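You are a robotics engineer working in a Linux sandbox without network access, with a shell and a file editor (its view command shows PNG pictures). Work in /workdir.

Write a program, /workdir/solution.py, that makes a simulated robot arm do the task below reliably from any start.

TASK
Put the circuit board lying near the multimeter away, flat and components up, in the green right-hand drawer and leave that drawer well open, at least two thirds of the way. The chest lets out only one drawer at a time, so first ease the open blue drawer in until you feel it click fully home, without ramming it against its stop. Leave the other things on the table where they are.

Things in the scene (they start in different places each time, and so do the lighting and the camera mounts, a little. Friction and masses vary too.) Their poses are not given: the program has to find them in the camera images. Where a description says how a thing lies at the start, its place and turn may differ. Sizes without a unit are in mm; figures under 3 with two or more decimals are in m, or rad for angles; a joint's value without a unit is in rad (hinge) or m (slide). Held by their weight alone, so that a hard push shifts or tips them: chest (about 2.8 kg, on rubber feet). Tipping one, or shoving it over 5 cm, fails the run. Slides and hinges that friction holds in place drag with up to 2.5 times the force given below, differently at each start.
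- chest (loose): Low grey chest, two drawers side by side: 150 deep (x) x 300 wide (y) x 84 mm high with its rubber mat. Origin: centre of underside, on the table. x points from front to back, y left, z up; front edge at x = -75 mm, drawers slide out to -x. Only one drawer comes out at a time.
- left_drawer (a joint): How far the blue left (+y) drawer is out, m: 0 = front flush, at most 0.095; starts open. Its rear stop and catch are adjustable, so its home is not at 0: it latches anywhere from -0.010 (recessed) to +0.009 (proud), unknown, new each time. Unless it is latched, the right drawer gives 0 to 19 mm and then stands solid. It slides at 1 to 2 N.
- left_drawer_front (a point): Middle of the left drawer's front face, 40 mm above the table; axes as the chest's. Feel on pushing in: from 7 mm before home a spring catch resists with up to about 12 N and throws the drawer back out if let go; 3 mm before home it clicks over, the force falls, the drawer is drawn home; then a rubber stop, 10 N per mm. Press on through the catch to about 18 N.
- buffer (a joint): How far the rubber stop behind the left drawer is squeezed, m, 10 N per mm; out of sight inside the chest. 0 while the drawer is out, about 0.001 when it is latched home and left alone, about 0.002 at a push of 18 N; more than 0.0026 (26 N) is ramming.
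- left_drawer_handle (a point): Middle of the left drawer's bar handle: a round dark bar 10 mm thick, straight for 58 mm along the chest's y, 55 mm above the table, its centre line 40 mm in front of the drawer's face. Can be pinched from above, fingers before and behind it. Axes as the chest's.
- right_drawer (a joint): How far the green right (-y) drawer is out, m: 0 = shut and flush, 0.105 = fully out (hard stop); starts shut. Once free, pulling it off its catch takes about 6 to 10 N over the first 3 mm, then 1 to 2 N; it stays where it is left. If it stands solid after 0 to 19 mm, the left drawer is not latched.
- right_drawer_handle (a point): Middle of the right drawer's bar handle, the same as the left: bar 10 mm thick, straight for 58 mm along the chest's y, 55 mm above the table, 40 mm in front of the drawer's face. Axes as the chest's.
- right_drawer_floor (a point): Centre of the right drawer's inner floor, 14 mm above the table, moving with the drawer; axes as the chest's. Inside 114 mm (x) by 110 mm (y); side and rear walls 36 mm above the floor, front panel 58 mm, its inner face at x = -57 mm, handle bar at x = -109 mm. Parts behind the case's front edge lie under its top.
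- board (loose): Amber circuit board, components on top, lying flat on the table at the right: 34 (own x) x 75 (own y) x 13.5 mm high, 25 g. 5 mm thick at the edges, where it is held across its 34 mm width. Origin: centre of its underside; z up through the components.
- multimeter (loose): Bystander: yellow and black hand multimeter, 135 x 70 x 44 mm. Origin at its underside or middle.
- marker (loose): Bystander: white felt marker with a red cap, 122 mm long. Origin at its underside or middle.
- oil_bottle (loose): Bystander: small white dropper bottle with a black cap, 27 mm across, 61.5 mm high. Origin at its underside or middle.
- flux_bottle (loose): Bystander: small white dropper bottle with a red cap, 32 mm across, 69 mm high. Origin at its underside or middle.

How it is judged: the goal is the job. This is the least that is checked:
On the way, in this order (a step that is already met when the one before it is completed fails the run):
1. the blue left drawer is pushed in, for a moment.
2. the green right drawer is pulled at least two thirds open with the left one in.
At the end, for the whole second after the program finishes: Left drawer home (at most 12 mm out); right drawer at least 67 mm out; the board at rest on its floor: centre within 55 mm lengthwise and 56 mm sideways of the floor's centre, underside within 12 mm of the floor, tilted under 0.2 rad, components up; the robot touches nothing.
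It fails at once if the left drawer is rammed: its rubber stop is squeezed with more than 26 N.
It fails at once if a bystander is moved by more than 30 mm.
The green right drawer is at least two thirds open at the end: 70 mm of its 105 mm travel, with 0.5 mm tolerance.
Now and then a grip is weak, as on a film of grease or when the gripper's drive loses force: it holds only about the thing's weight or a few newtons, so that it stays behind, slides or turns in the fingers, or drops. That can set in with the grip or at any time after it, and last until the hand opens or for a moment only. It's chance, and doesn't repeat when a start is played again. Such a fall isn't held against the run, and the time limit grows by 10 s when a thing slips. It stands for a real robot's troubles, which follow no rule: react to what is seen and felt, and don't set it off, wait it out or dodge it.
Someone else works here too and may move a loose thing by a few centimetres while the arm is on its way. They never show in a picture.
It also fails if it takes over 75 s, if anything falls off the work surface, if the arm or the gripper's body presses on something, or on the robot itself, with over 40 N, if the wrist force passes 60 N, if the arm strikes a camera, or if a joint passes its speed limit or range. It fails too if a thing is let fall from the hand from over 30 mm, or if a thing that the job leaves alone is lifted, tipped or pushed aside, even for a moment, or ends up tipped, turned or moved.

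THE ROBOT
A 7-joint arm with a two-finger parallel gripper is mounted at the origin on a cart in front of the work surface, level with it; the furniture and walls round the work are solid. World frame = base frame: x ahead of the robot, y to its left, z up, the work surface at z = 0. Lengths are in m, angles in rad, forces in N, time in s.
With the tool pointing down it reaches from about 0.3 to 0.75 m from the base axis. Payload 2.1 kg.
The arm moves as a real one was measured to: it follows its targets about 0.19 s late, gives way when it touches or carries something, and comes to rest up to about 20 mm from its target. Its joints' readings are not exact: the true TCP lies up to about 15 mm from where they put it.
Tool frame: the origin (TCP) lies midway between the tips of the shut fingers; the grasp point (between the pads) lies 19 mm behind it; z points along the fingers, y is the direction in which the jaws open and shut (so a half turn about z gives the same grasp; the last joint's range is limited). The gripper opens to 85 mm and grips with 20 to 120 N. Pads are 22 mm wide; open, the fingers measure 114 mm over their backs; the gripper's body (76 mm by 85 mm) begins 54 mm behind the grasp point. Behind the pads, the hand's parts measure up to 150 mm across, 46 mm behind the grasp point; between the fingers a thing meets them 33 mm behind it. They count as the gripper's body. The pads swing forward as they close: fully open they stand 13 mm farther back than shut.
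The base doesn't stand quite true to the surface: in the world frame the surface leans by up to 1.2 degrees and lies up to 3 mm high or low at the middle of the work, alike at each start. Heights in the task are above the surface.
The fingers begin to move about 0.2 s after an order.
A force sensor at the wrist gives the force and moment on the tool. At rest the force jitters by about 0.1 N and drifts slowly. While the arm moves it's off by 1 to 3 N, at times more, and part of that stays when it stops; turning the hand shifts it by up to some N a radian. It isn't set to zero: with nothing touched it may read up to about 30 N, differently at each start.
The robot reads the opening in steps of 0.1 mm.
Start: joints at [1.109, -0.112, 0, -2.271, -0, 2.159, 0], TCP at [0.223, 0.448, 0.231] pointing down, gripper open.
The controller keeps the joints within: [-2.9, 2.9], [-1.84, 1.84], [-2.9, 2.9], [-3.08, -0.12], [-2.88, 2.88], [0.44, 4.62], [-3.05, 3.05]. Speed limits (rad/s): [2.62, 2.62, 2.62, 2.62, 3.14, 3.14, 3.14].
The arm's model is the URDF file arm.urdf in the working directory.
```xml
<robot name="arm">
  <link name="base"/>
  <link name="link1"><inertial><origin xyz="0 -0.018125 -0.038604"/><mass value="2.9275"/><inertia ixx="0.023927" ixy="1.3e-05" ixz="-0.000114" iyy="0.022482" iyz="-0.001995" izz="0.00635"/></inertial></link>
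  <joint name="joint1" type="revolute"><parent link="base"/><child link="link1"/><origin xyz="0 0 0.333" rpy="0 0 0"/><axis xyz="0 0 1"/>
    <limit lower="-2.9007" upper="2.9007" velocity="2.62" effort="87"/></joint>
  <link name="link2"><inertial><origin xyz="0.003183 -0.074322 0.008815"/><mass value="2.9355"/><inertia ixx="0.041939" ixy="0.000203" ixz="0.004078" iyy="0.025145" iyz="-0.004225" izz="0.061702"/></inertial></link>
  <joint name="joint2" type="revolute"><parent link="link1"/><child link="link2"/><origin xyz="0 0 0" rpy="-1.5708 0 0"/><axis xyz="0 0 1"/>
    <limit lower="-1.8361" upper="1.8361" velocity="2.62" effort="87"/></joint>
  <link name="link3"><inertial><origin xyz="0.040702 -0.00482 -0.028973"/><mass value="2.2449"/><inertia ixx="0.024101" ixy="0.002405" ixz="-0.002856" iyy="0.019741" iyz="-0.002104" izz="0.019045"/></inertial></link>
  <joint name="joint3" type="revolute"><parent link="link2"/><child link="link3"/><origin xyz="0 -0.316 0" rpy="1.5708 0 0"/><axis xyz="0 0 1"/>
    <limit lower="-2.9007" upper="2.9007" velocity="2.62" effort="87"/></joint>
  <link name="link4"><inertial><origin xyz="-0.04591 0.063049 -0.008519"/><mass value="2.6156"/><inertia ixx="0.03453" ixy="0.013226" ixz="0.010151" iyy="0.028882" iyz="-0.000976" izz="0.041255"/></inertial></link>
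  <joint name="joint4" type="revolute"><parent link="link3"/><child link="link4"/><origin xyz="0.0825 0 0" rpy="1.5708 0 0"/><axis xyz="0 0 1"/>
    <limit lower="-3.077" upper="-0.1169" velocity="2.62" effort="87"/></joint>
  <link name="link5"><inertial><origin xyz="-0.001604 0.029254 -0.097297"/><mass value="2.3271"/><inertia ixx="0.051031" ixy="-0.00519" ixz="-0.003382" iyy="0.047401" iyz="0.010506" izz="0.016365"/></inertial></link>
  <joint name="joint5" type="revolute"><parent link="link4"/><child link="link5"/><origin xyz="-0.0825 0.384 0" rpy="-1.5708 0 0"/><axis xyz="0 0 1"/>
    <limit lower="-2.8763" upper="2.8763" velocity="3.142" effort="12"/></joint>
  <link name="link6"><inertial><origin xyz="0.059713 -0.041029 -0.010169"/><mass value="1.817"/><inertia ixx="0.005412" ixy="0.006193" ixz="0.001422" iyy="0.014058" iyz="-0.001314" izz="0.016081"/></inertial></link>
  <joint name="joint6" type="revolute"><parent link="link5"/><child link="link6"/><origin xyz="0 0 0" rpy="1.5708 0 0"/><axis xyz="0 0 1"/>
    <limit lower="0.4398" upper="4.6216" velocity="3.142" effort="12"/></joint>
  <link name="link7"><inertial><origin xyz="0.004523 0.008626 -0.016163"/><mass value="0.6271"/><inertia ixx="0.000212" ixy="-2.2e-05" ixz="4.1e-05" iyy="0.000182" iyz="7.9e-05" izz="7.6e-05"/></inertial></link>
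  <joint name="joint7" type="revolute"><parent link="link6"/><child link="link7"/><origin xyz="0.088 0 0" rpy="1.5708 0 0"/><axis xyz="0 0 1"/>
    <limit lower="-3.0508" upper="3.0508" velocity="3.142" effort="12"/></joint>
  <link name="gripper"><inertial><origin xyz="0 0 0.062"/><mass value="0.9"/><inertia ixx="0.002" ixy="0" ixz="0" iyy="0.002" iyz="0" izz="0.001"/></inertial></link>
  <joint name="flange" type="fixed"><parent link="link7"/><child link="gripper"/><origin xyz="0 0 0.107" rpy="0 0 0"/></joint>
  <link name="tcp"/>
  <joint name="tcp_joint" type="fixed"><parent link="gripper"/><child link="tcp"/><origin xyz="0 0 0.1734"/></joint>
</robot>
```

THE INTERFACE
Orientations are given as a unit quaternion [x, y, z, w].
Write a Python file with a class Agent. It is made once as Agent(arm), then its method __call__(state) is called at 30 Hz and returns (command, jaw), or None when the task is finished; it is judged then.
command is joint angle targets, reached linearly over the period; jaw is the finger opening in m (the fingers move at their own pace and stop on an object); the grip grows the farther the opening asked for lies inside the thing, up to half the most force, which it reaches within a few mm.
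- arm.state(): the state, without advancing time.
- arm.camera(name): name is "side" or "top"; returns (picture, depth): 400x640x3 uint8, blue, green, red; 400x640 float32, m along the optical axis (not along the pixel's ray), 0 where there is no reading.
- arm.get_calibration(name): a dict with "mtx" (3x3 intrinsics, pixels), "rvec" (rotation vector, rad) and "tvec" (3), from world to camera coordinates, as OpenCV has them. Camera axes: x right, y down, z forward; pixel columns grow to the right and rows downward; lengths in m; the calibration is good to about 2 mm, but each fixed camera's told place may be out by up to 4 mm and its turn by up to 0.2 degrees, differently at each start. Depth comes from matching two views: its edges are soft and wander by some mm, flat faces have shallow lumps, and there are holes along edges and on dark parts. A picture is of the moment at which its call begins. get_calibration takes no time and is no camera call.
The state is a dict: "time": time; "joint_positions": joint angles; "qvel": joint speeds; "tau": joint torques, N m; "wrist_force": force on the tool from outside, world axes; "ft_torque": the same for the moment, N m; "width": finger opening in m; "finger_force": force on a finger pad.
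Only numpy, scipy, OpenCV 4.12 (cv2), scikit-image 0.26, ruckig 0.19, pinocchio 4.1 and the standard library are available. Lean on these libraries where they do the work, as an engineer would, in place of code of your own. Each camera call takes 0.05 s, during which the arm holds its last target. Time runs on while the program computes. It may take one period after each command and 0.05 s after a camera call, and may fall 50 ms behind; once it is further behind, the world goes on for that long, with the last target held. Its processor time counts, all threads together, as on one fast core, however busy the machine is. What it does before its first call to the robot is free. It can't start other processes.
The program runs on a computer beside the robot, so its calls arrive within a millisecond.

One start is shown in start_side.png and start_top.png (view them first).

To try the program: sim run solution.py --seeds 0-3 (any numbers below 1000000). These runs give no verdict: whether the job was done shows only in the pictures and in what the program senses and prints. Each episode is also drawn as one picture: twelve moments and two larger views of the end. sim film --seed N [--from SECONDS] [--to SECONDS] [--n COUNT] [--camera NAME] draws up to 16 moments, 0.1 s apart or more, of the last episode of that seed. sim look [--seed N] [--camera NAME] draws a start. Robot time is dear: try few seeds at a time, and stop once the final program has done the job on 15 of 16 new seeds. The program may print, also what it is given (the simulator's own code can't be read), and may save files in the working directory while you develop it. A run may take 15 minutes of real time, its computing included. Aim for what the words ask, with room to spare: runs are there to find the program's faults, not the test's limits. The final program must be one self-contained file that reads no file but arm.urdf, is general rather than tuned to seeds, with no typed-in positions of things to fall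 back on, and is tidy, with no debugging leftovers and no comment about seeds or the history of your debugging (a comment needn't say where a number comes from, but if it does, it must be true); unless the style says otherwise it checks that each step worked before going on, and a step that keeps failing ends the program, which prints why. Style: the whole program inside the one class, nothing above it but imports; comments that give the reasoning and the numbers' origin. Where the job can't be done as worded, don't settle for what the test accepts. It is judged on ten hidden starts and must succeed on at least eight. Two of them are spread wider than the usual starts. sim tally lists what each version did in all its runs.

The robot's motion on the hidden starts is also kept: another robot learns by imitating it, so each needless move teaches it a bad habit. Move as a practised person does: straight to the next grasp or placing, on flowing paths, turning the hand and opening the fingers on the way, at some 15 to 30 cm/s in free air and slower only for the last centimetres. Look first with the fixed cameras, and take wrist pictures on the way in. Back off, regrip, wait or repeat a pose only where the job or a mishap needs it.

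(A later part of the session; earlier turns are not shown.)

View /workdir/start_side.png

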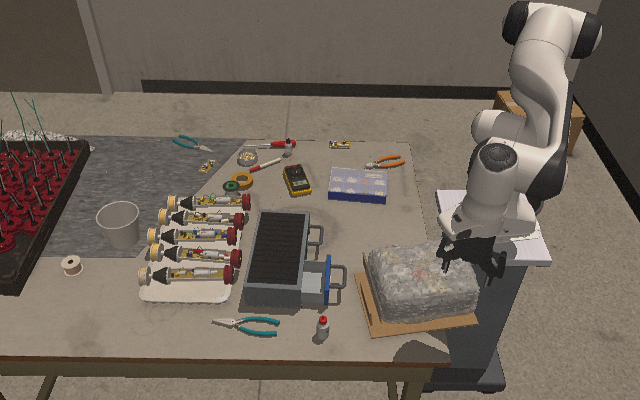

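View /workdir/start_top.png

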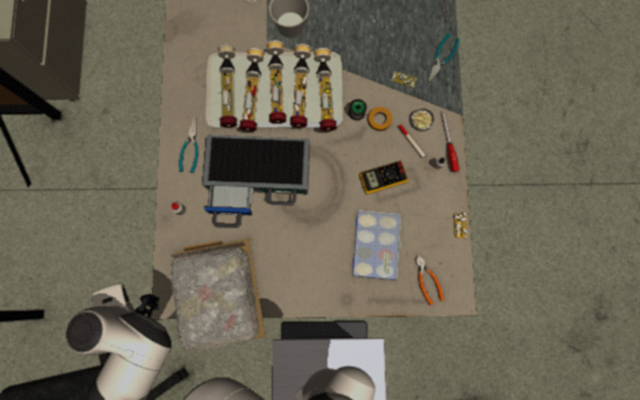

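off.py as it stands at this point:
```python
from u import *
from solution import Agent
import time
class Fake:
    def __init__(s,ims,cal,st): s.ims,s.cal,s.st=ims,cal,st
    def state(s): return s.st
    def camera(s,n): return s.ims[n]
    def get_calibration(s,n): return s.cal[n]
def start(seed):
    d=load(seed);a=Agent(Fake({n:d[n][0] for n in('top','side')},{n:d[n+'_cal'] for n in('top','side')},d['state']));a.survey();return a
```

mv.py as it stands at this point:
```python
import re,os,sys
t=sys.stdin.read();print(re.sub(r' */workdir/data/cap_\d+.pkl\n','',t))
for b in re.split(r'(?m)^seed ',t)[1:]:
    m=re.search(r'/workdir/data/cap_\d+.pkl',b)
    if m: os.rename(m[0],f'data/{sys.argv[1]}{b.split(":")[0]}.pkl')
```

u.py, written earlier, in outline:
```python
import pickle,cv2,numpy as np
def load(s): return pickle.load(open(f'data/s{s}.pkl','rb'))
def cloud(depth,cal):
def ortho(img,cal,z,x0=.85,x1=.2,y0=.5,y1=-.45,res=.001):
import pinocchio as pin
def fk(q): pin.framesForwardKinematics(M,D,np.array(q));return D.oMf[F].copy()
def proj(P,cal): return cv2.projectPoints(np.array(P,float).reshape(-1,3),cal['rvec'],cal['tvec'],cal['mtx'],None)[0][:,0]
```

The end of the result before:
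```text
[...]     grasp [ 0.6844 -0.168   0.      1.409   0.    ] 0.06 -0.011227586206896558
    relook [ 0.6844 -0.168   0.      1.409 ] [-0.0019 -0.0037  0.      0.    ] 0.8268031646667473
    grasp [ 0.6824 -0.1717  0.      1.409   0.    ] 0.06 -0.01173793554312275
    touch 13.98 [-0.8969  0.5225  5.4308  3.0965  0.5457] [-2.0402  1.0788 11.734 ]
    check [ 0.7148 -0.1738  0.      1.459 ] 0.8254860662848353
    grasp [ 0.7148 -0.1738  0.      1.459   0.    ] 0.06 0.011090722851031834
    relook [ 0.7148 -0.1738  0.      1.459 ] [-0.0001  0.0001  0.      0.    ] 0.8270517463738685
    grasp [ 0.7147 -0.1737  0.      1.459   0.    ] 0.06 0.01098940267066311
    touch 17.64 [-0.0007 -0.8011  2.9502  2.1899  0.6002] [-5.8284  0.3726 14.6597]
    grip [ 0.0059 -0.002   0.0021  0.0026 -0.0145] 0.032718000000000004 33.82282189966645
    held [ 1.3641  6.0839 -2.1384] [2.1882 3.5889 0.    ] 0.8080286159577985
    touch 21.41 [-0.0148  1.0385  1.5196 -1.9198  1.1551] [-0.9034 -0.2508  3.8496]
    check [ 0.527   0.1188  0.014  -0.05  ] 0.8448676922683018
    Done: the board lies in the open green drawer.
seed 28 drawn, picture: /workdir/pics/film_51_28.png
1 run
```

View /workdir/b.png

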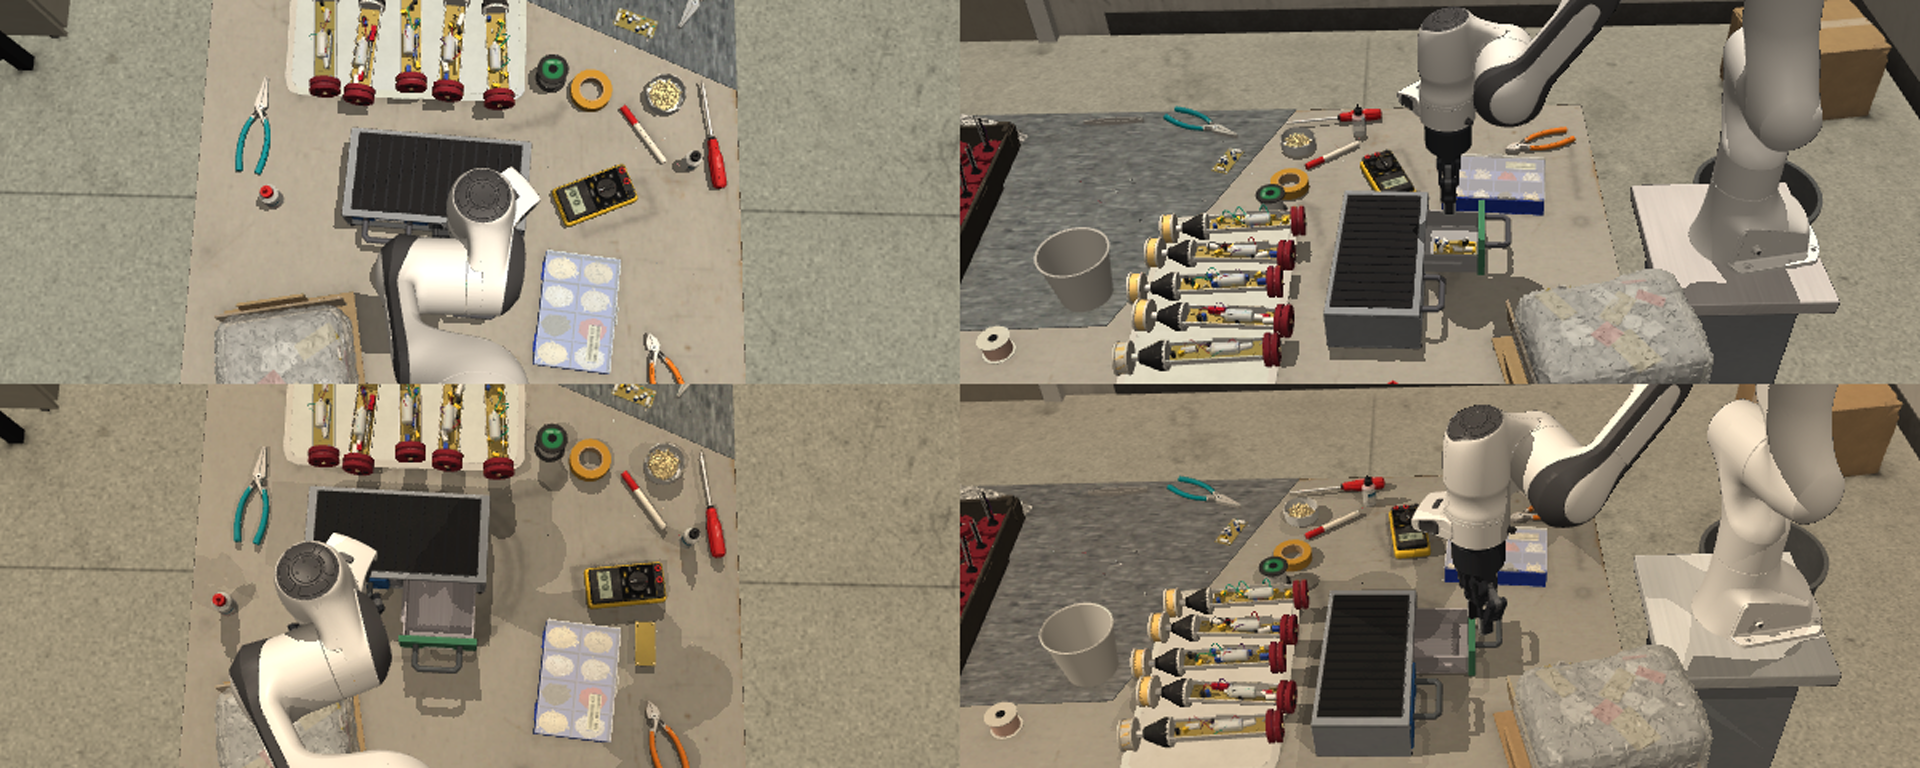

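```bash
cd /workdir; sed -i 's/TRIES = 4/TRIES = 5/' solution.py; cp solution.py src_debug.py; sed -i '/#D$/d' solution.py
python - <<'E'
from off import *
print([int(((o[:,0]>.26)&(o[:,0]<.36)&(((o[:,1]>-.05)&(o[:,1]<.15))|((o[:,1]<-.37)&(o[:,1]>-.43)))).sum()) for o in (start(s).obstacles for s in range(20))])
E
grep -n 'print' solution.py; awk 'length>115' solution.py; wc -l solution.py; sed -n 85,325p solution.py
```

```text
[0, 0, 0, 0, 0, 1, 0, 0, 0, 0, 0, 0, 1, 0, 1, 0, 0, 0, 0, 0]
81:            print("Done: the board lies in the open green drawer.")
84:            print(f"Giving up: {reason}.")
957 solution.py
            return None
        return self.servo(), self.jaw

    # ------------------------------------------------------------------ the job

    def do_job(self):
        """Always do the first step whose result is missing; each step checks its own."""
        self.survey()
        self.joints = np.array(self.state["joint_positions"])
        self.goal = self.hand()
        attempts = Counter()
        while True:
            # The 75 mm board has to pass between the case and the 12 mm drawer front;
            # once it is in, a good two thirds of the travel is enough.
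            needed = 0.08 if self.stowed else 0.095
            if not self.latched:
                step, trouble = self.latch_left, "the blue drawer does not latch"
            elif self.out[self.RIGHT] < needed:
                step, trouble = self.open_right, "the green drawer does not open far enough"
            elif not self.stowed:
                step, trouble = self.stow_board, "the board does not get into the drawer"
            else:
                return
            attempts[trouble] += 1
            if attempts[trouble] > self.TRIES:
                raise RuntimeError(f"{trouble} in {self.TRIES} tries")
            yield from step()

    def latch_left(self):
        """Slide the blue drawer in, then press it through its catch."""
        if not (yield from self.straddle_handle(self.LEFT)):
            return
        inward = self.heading(self.chest[3])
        self.begin_contact()
        # Loose round the 10 mm bar, so that the catch does not drag the arm into the
        # stop, yet narrow enough for the inner finger to clear the case.
        self.jaw = 0.014
        self.start_move(self.handle_pose(self.LEFT, 0.010), speed=0.06)
        yield from self.finish(early=0.35)
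        pressed = yield from self.press_through_catch(inward)
        # The bar rests on the outer finger, 3 mm from the middle of the hand.
        self.out[self.LEFT] = max(self.hand_out() + 0.003, -0.011)
        # Home is at most 9 mm out. The proof is that the green drawer comes free.
        self.latched = pressed and self.out[self.LEFT] < 0.016
        self.jaw = 0.018
        yield from self.end_contact(-0.004 * inward)

    def press_through_catch(self, inward):
        """Push slowly harder until the drawer is home; False if nothing resists.

        The hand stalls on the catch, and at the click it darts on (at about 90 mm/s,
        measured), which ends the push. Failing a click it ends at 18 N, clear of the
        26 N of ramming, or after so long a way that it must be the chest that moves.
        The chest can slide at only 10 N (measured), about what the catch takes, so the
        hand also bears down on the bar to make the feet hold.
        """
        out, height = self.hand_out(), self.hand()[2]
        ahead, down, stalled_at = 0.0, 0.0, None
        while ahead < 34:
            self.load = ahead * inward - [0, 0, down + 0.3 * ahead]
            yield
            speed, out = (out - self.hand_out()) / self.DT, self.hand_out()
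            push = -self.force() @ inward
            if stalled_at is None and out < 0.022 and speed < 0.015 and push > 3.5:
                stalled_at = out
            beyond = 0 if stalled_at is None else stalled_at - out
            clicked = beyond > 0.004 and speed > 0.045
            if clicked or push > 18 or beyond > 0.018 or out < -0.026:
                self.load = 0.75 * self.load
                yield from self.wait(0.15)  # until the rubber stop has taken up the push
                return clicked or push > 7
            # A loose pad passes on only a share of the push. If the chest creeps all
            # the same (the force stays up past the click's place), pinch and bear harder.
            if beyond > 0.006 and push > 7:
                self.jaw = 0.0
            weight = 0.65 * push if self.jaw > 0 else 13
            if out < 0.022 and self.hand()[2] > height - 0.003:
                down = np.clip(down + 3 * (weight - self.force()[2]) * self.DT, 0, 16)
            ahead += (12 if stalled_at is None else 8) * self.DT
        return False

    def open_right(self):
        """Pull the green drawer to just short of its stop at 105 mm."""
        if not (yield from self.straddle_handle(self.RIGHT)):
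            return
        outward = -self.heading(self.chest[3])
        self.begin_contact()
        yield from self.grip(0.0)
        start, was_shut = self.hand(), self.out[self.RIGHT] < 0.02
        if self.state["width"] > 0.004:
            solid = yield from self.pull(outward, 0.103)
            if solid and was_shut and self.out[self.RIGHT] < 0.06:
                # Still locked: shut it again, so that the blue drawer can go home.
                self.latched = False
                yield from self.end_contact()
                self.in_contact = True
                self.load = -7 * outward
                self.start_move(start, speed=0.04)
                yield from self.finish(early=-0.2)
                self.out[self.RIGHT] = 0.0
        self.jaw = self.state["width"] + 0.016
        yield from self.end_contact()

    def pull(self, outward, wanted):
        """Draw the gripped drawer out, noting how far it comes; True if it stands solid."""
        def inner_pad():
            return self.hand_out() - self.state["width"] / 2

        shut = inner_pad() - self.out[self.RIGHT]
        stroke = outward * (wanted - self.out[self.RIGHT])
        self.start_move(np.r_[self.hand()[:3] + stroke, self.goal[3:]], speed=0.075)
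        extra = 0.0
        while extra < 14:
            out = self.out[self.RIGHT] = inner_pad() - shut
            if out > wanted - 0.002:
                break
            # Catch and drag take up to 15 N together, drag alone up to 5 N. A steady
            # pull above that means that the whole chest is coming along.
            pulls = (self.zero - np.array(self.forces)) @ outward
            if pulls[-1] > 17 or (out > 0.02 and np.median(pulls) > 7.5):
                return True
            if self.remaining() < 0.1:
                extra += 12 * self.DT
            # Until the catch lets go, pull harder and hold the chest down.
            self.load = 6 * outward - [0, 0, 8] if out < 0.002 else (2 + extra) * outward
            yield
        return False

    def straddle_handle(self, side):
        """Bring the fingers down before and behind a bar; False if they hit something."""
        # At 26 mm the inner finger, 14.5 mm thick, has 8 mm to the bar and 12 to the face.
        opening = 0.026
        yield from self.travel(self.plan_straddle(side, opening), opening)
        view = yield from self.find_hand()
        self.track_chest(view)
        if side == self.LEFT:
            self.track_drawer(view, side)
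        bumped = yield from self.descend(self.plan_straddle(side, opening))
        return not bumped

    def stow_board(self):
        """One try at taking the board to the drawer, and a look at where it ends up."""
        grasp, opening, _ = self.plan_grasp()
        yield from self.travel(grasp, opening)
        view = yield from self.find_hand()
        self.track_drawer(view, self.RIGHT)
        if self.out[self.RIGHT] < 0.095:
            return
        # Someone may have moved the board while the arm was on its way.
        pose, score = self.find_board(view, self.board, 0.06)
        moved = np.linalg.norm(pose[:2] - self.board[:2]) > 0.015
        if score > (self.BOARD_SEEN if moved and self.board[2] < 0.01 else self.BOARD_CLEAR):
            self.board = pose
        grasp, self.jaw, room = self.plan_grasp()
        if room < 0:
            yield from self.drag_clear(grasp)
        elif (yield from self.pick(grasp, room)):
            yield from self.place(grasp)
        yield from self.rise(0.11)
        yield from self.finish()
        yield from self.check_board()

    def drag_clear(self, middle):
        """Press the shut fingers on a hemmed-in board and slide it towards its free side."""
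        across = np.r_[0.025 * self.heading(middle[3] + np.pi / 2), 0, 0]
        step = max((across, -across), key=lambda way: self.clearance(middle + way, 0.05, self.obstacles))
        if (yield from self.touch_down(middle + 0.01 * self.UP, 0.015, speed=0.06)):
            self.load = np.array([0, 0, -3]) + 3 * step[:3] / 0.025
            self.start_move(self.goal + step, speed=0.03)
            yield from self.finish(early=-0.2)
            yield from self.end_contact()

    def pick(self, grasp, room):
        """Grip the board. Its edge is only 5 mm high, so the tips feel for the table."""
        setback = self.pad_setback(self.jaw)
        speed = 0.1 if room > 0.007 else 0.06  # gently where a finger might meet a neighbour
        if not (yield from self.touch_down(grasp - setback * self.UP, 0.012, speed)):
            return False
        # The tips swing forward as they close, so they stay on the table. Full force
        # can squeeze the thin edge out from between them.
        opening = self.jaw
        for _ in range(2):
            yield from self.grip(self.BOARD_GRIP)
            between = self.holding()
            # A sound grip reads about 33 N (measured); a feeble one is taken afresh.
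            if between and self.state["finger_force"] > 12:
                return True
            self.jaw = opening
            yield from self.wait(0.4)
            if not between:
                break
        return False

    def place(self, grasp):
        """Carry the board over the drawer, lower it until it touches and let go."""
        in_hand = self.frame(np.r_[self.hand()[:3], grasp[3]]).inverse() * self.frame(self.board)
        yield from self.travel(self.drop_pose(in_hand), self.jaw, stop=lambda: not self.holding())
        if not self.holding():
            self.brake()
            return
        view = yield from self.find_hand()
        self.track_chest(view)
        target = self.drop_pose(self.find_held_board(view, in_hand))
        for _ in range(self.TRIES):
            # The lowest rim is 36 mm above the floor: a touch below 22 mm is inside.
            if (yield from self.touch_down(target, 0.022)) or not self.holding():
                self.jaw = self.BOARD_WIDTH + 0.012
                yield from self.wait(0.3)
                return
            yield from self.rise(0.105)
            view = yield from self.find_hand()
            self.track_chest(view)
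            self.track_drawer(view, self.RIGHT)
            target = self.drop_pose(self.find_held_board(view, in_hand))
        raise RuntimeError("the board keeps catching on the drawer's rim")

    def check_board(self):
        """See where the board lies, swinging the arm out of the top view only if needed."""
        view = self.look("side")
        self.track_drawer(view, self.RIGHT)
        below = np.r_[self.hand()[:2], 0, 0]
        below[2] = self.FLOOR_Z if self.in_drawer(below) else 0
        pose, score = self.find_loose_board(view, below, 0.15)
        if score < self.BOARD_CLEAR or (pose[2] > 0.01 and not self.in_drawer(pose)):
            aside = pin.rpy.rpyToMatrix(0, 0, 0.7) @ self.goal[:3]
            yield from self.rise(0.2)
            self.start_move(np.r_[aside[:2], 0.2, self.goal[3] + 0.7, 0])
            yield from self.finish()
            view = self.look("top")
            pose, score = self.find_loose_board(view, below, 0.35)
            if score < self.BOARD_CLEAR:  # one end may rest on a neighbour
                leaning = [self.find_loose_board(view, pose, 0.04, tilt) for tilt in (-0.6, 0.6)]
                pose, score = max([(pose, score), *leaning], key=lambda found: found[1])
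            if score < self.BOARD_SEEN:
                raise RuntimeError("the board has got out of sight")
            bare_plate = self.board_shape()[:1]
            if self.search(view, self.amberness, bare_plate, pose, 0.015, [-0.1, 0, 0.1])[1] > score + 0.2:
                raise RuntimeError("the board has landed upside down, and I cannot turn it over")
            self.map_obstacles(view, pose)
        self.board, self.stowed = pose, self.in_drawer(pose)
```

```bash
cd /workdir; python - <<'E'
for f in('solution.py','src_debug.py'):
    s=open(f).read()
    for a,b in(("Full force\n        # can squeeze the thin edge out from between them.","A moderate\n        # grip is ample for 25 g."),
      ("            if stalled_at is None and out < 0.022 and speed < 0.015 and push > 3.5:","            # Sliding alone takes at most 5 N, and the catch begins at most 16 mm out.\n            if stalled_at is None and out < 0.022 and speed < 0.012 and push > 5.5:")):
        assert a in s; s=s.replace(a,b)
    open(f,'w').write(s)
E
sed 's/if beyond > 0.006 and push > 7/if beyond > 0.0002 and push > 7/' src_debug.py | cat - devtail.py > dev.py; sim run dev.py --seeds 12 | python mv.py r | grep -E 'seed|peaks|click|home|track|LOCK|Done|Giv'
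python - <<'E'
from u import *
d=pickle.load(open('data/r12.pkl','rb'));c=d['chest'];R=pin.rpy.rpyToMatrix(0,0,c[3])
print([(round(float(-115-((l['hand'][:3]-c[:3])@R)[0]*1e3),1),round(float(-((l['st']['wrist_force']-l['zero'])@R)[0]),1)) for l in d['log'] if l['ph'].startswith('latch_left')][-32:])
E
```

```text
seed 12: ran (21.17 s, 0.82 s of it while the program computed)
  peaks (forces smoothed over 0.04 s; joint_speed as a share of its limit): {'wrist_N': 21.34, 'joint_speed': 0.47}
    track [0.4639 0.837  0.     0.    ] 0.8547577426780055
    click True -0.005948404291196779 -0.012151763927681691 10.100839004144419 [ 19.286   -1.3522 -14.6187] 0.0
    home -0.013017558155818829 [-11.6602  -1.0814  15.1218] 0.04730602228800003
    track [0.3432 0.6864 0.     0.    ] 0.7432908307569351
    track [0.3207 0.9196 0.     0.    ] 0.8467092112467113
    Done: the board lies in the open green drawer.
seed 12 drawn, picture: /workdir/pics/film_52_12.png
[(-6.0, 7.6), (-6.0, 7.8), (-6.0, 7.6), (-6.0, 7.7), (-6.1, 7.8), (-6.1, 8.0), (-6.1, 8.4), (-6.1, 8.3), (-6.1, 8.4), (-6.2, 8.4), (-6.2, 8.8), (-6.3, 8.9), (-6.3, 9.0), (-6.4, 9.4), (-6.4, 9.8), (-6.5, 9.6), (-6.5, 12.0), (-7.2, 6.8), (-9.0, 2.9), (-12.2, 10.1), (-13.2, 15.6), (-13.2, 15.6), (-13.1, 13.6), (-13.0, 11.6), (-13.0, 11.6), (-13.0, 11.7), (-13.0, 11.6), (-13.0, 11.2), (-12.9, 9.9), (-12.5, 7.7), (-12.3, 6.7), (-12.2, 1.2)]
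```

```bash
cd /workdir; grep -c '#D' solution.py; sim run solution.py --seeds 1000-1015 | tee final.log; sim tally | tail -3
python - <<'E'
import re,cv2,numpy as np
F=re.findall(r'seed (\d+) drawn, picture: (\S+)',open('final.log').read());o=[]
for s,f in F:
    im=cv2.resize(cv2.imread(f)[780:1010,760:1040],None,fx=1.7,fy=1.7,interpolation=2);cv2.putText(im,s,(5,20),0,.7,(0,255,255),2);o.append(im)
o+=[o[0]*0]*(-len(o)%4);cv2.imwrite('b.png',np.vstack([np.hstack(o[i:i+4]) for i in range(0,len(o),4)]))
E
```

View /workdir/b.png

```text
0
seed 1000: ran (20.35 s, 0.7 s of it while the program computed)
  peaks (forces smoothed over 0.04 s; joint_speed as a share of its limit): {'wrist_N': 15.66, 'joint_speed': 0.54}; upsets: ['board was moved 30 mm at 11.6 s']
  printed:
    Done: the board lies in the open green drawer.
seed 1001: ran (20.22 s, 0.67 s of it while the program computed)
  peaks (forces smoothed over 0.04 s; joint_speed as a share of its limit): {'wrist_N': 14.85, 'joint_speed': 0.61}; upsets: ['board was moved 31 mm at 12.2 s']
  printed:
    Done: the board lies in the open green drawer.
seed 1002: ran (20.58 s, 0.7 s of it while the program computed)
  peaks (forces smoothed over 0.04 s; joint_speed as a share of its limit): {'wrist_N': 13.06, 'joint_speed': 0.51}
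  printed:
    Done: the board lies in the open green drawer.
seed 1003: ran (21.0 s, 0.78 s of it while the program computed)
  peaks (forces smoothed over 0.04 s; joint_speed as a share of its limit): {'wrist_N': 17.01, 'joint_speed': 0.37}; upsets: ['board was moved 34 mm at 12.4 s']
  printed:
    Done: the board lies in the open green drawer.
seed 1004: ran (20.51 s, 0.66 s of it while the program computed)
  peaks (forces smoothed over 0.04 s; joint_speed as a share of its limit): {'wrist_N': 18.93, 'joint_speed': 0.4}; upsets: ['board was moved 32 mm at 11.8 s']
  printed:
    Done: the board lies in the open green drawer.
seed 1005: ran (19.31 s, 0.76 s of it while the program computed)
  peaks (forces smoothed over 0.04 s; joint_speed as a share of its limit): {'wrist_N': 15.17, 'joint_speed': 0.42}
  printed:
    Done: the board lies in the open green drawer.
seed 1006: ran (20.32 s, 0.74 s of it while the program computed)
  peaks (forces smoothed over 0.04 s; joint_speed as a share of its limit): {'wrist_N': 17.97, 'joint_speed': 0.62}; upsets: ['board was moved 27 mm at 11.8 s']
  printed:
    Done: the board lies in the open green drawer.
seed 1007: ran (20.57 s, 0.79 s of it while the program computed)
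  peaks (forces smoothed over 0.04 s; joint_speed as a share of its limit): {'wrist_N': 15.45, 'joint_speed': 0.61}; upsets: ['board was moved 19 mm at 11.5 s']
  printed:
    Done: the board lies in the open green drawer.
seed 1008: ran (20.87 s, 0.68 s of it while the program computed)
  peaks (forces smoothed over 0.04 s; joint_speed as a share of its limit): {'wrist_N': 18.51, 'joint_speed': 0.55}; upsets: ['board was moved 19 mm at 12.3 s']
  printed:
    Done: the board lies in the open green drawer.
seed 1009: ran (20.53 s, 0.65 s of it while the program computed)
  peaks (forces smoothed over 0.04 s; joint_speed as a share of its limit): {'wrist_N': 15.09, 'joint_speed': 0.33}; upsets: ['board was moved 32 mm at 11.3 s']
  printed:
    Done: the board lies in the open green drawer.
seed 1010: ran (19.86 s, 0.74 s of it while the program computed)
  peaks (forces smoothed over 0.04 s; joint_speed as a share of its limit): {'wrist_N': 18.42, 'joint_speed': 0.72}
  printed:
    Done: the board lies in the open green drawer.
seed 1011: ran (21.05 s, 0.7 s of it while the program computed)
  peaks (forces smoothed over 0.04 s; joint_speed as a share of its limit): {'wrist_N': 15.04, 'joint_speed': 0.35}; upsets: ['board was moved 32 mm at 12.6 s']
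  printed:
    Done: the board lies in the open green drawer.
seed 1012: ran (19.73 s, 0.72 s of it while the program computed)
  peaks (forces smoothed over 0.04 s; joint_speed as a share of its limit): {'wrist_N': 17.64, 'joint_speed': 0.64}
  printed:
    Done: the board lies in the open green drawer.
seed 1013: ran (20.19 s, 0.11 s of it while the program computed)
  peaks (forces smoothed over 0.04 s; joint_speed as a share of its limit): {'wrist_N': 16.88, 'joint_speed': 0.34}; upsets: ['board was moved 30 mm at 12.0 s']
  printed:
    Done: the board lies in the open green drawer.
seed 1014: ran (19.88 s, 0.7 s of it while the program computed)
  peaks (forces smoothed over 0.04 s; joint_speed as a share of its limit): {'wrist_N': 19.4, 'joint_speed': 0.45}
  printed:
    Done: the board lies in the open green drawer.
seed 1015: ran (24.67 s, 1.06 s of it while the program computed)
  peaks (forces smoothed over 0.04 s; joint_speed as a share of its limit): {'wrist_N': 18.5, 'joint_speed': 0.32}; upsets: ['board was moved 29 mm at 12.3 s']
  printed:
    Giving up: the board does not get into the drawer in 5 tries.
seed 1000 drawn, picture: /workdir/pics/film_68_1000.png
seed 1001 drawn, picture: /workdir/pics/film_68_1001.png
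seed 1002 drawn, picture: /workdir/pics/film_68_1002.png
seed 1003 drawn, picture: /workdir/pics/film_68_1003.png
seed 1004 drawn, picture: /workdir/pics/film_68_1004.png
seed 1005 drawn, picture: /workdir/pics/film_68_1005.png
seed 1006 drawn, picture: /workdir/pics/film_68_1006.png
seed 1007 drawn, picture: /workdir/pics/film_68_1007.png
seed 1008 drawn, picture: /workdir/pics/film_68_1008.png
seed 1009 drawn, picture: /workdir/pics/film_68_1009.png
seed 1010 drawn, picture: /workdir/pics/film_68_1010.png
seed 1011 drawn, picture: /workdir/pics/film_68_1011.png
seed 1012 drawn, picture: /workdir/pics/film_68_1012.png
seed 1013 drawn, picture: /workdir/pics/film_68_1013.png
seed 1014 drawn, picture: /workdir/pics/film_68_1014.png
seed 1015 drawn, picture: /workdir/pics/film_68_1015.png
16 run
version 17, dev.py: 1 runs, on seeds 28; peak wrist force 17 N, highest fall 0 mm, largest shift of a thing to be left alone 0 mm
version 18, dev.py: 1 runs, on seeds 12; peak wrist force 21 N, highest fall 0 mm, largest shift of a thing to be left alone 0 mm
version 19, solution.py as it stands: 16 runs, on seeds 1000-1015; peak wrist force 19 N, highest fall 0 mm, largest shift of a thing to be left alone 0 mm
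```

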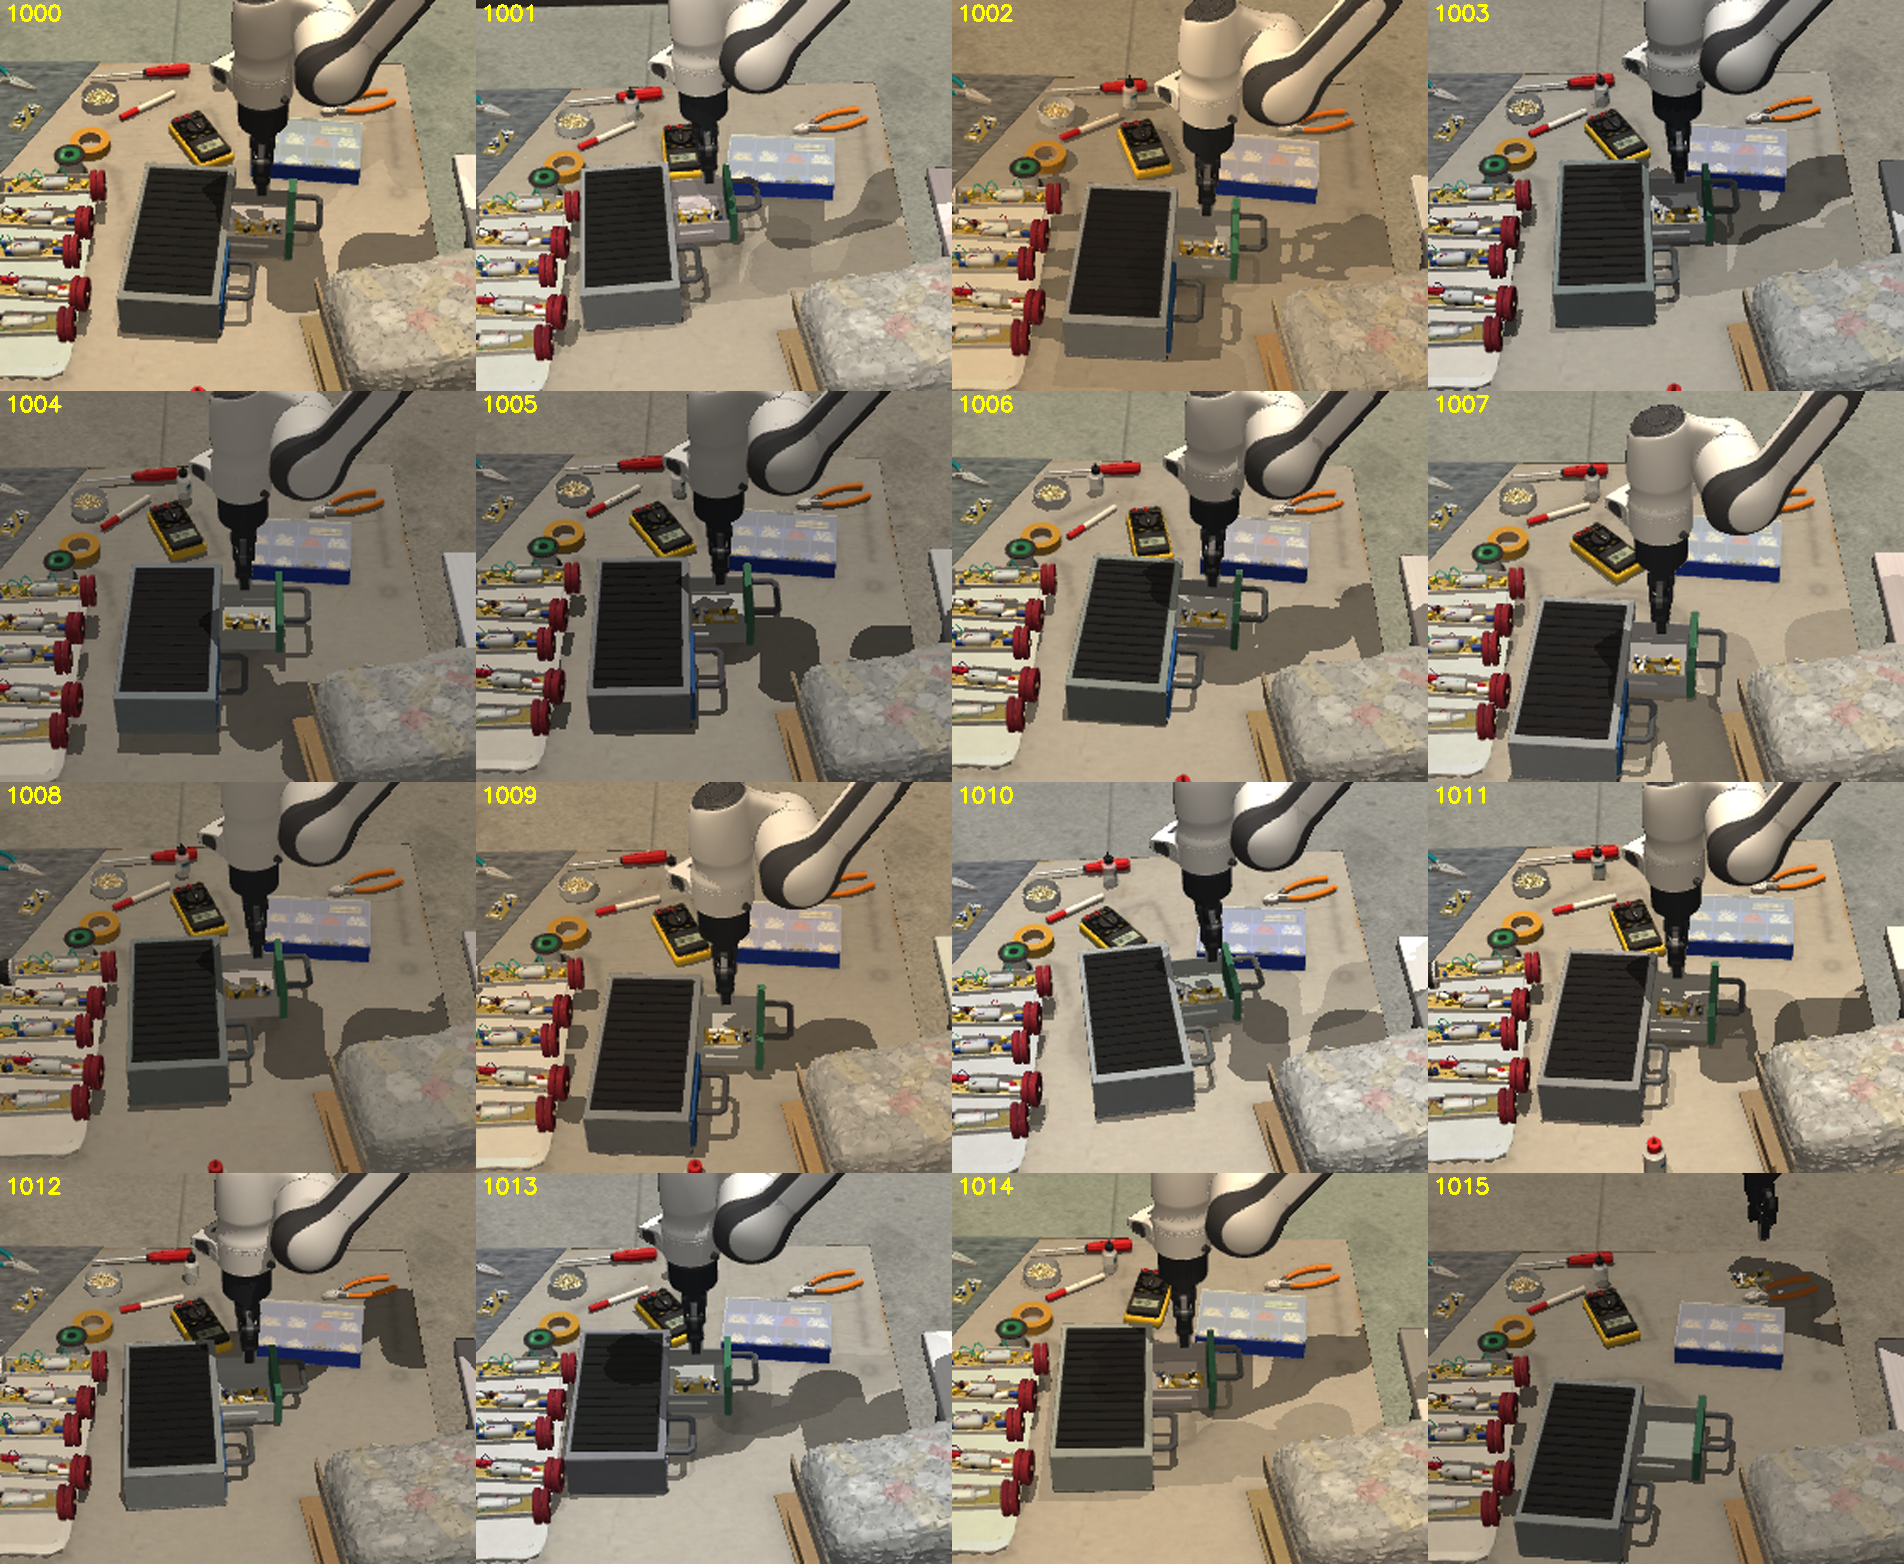

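```bash
cd /workdir; f=$(sim film --seed 1015 --from 13.9 --to 14.8 --n 4 --camera side | grep -o '/workdir.*png'); python - <<E
import cv2,numpy as np
a=cv2.imread('$f');print(a.shape);cv2.imwrite('a.png',cv2.resize(a,None,fx=1900/a.shape[1],fy=1900/a.shape[1],interpolation=2))
b=cv2.imread('pics/film_68_1015.png');cv2.imwrite('b.png',cv2.resize(np.hstack([b[850:1030,330:510],b[760:940,860:1040]]),None,fx=4.5,fy=4.5,interpolation=2))
E
```

View /workdir/a.png

View /workdir/b.png

```text
(900, 1200, 3)
```

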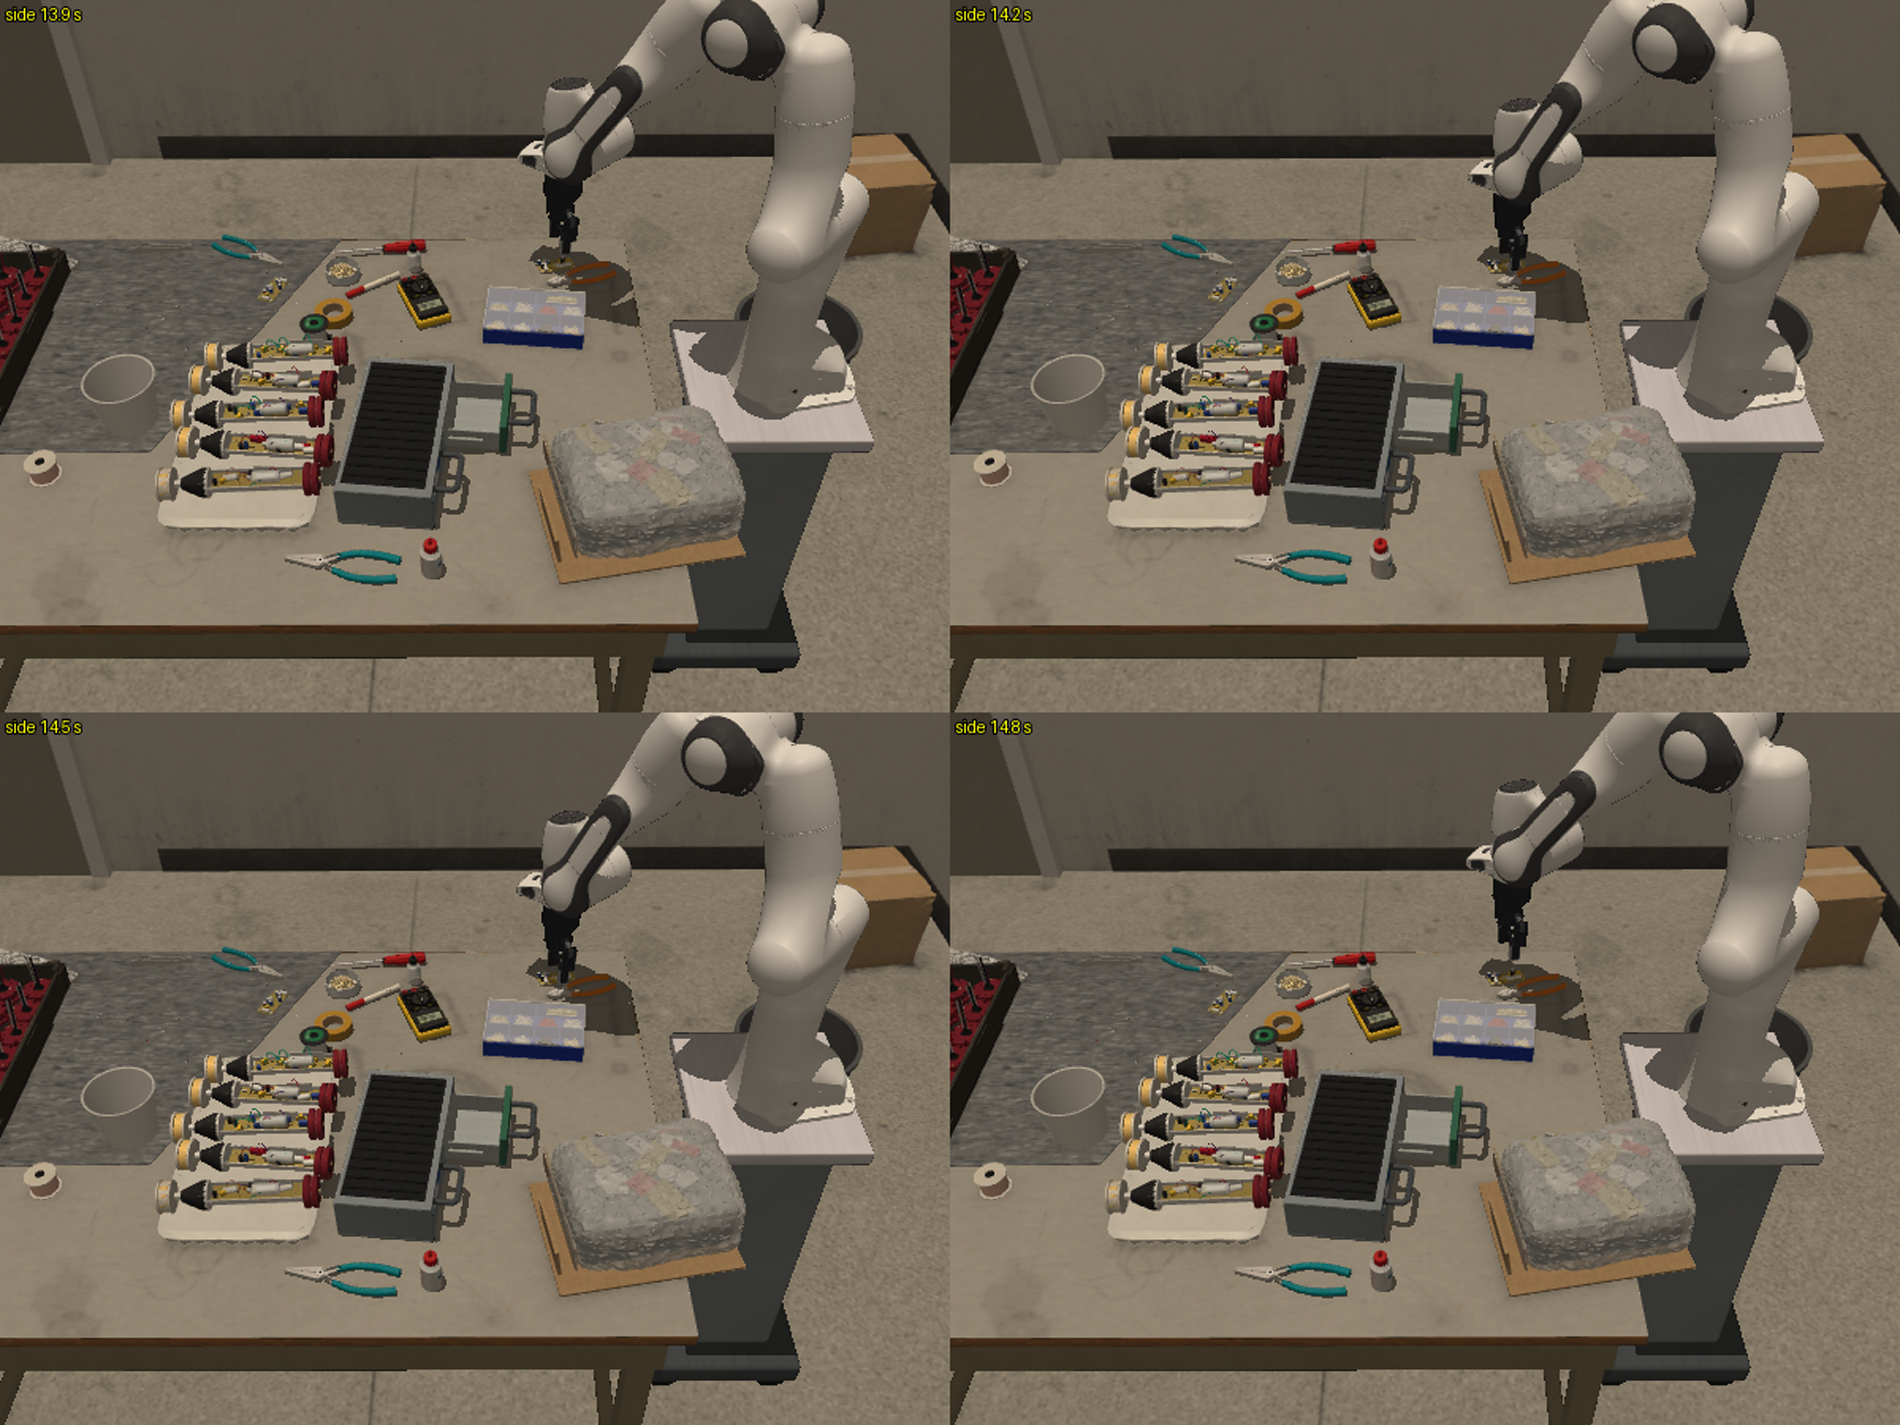

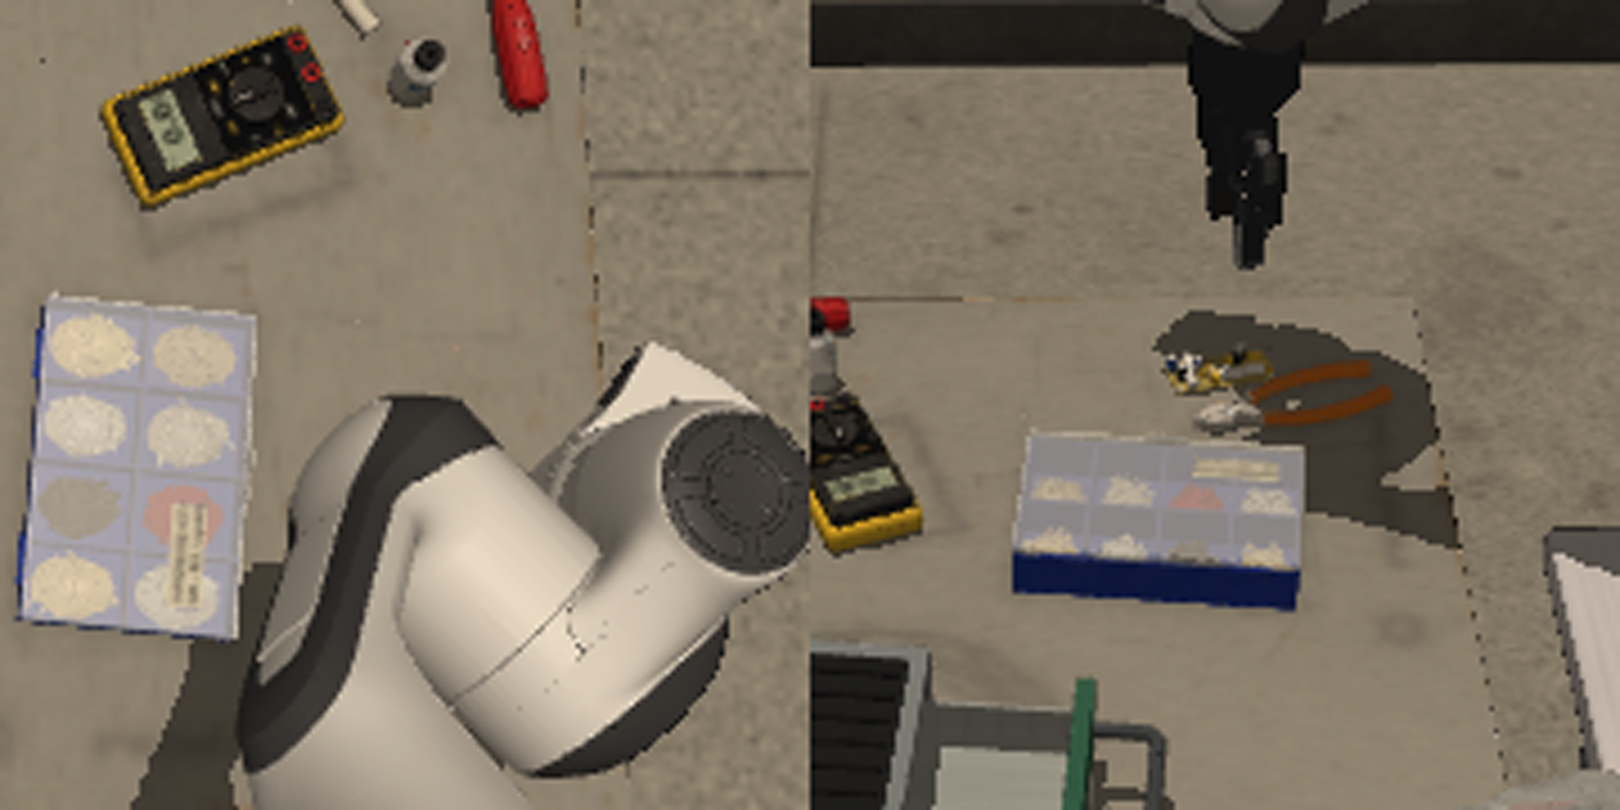

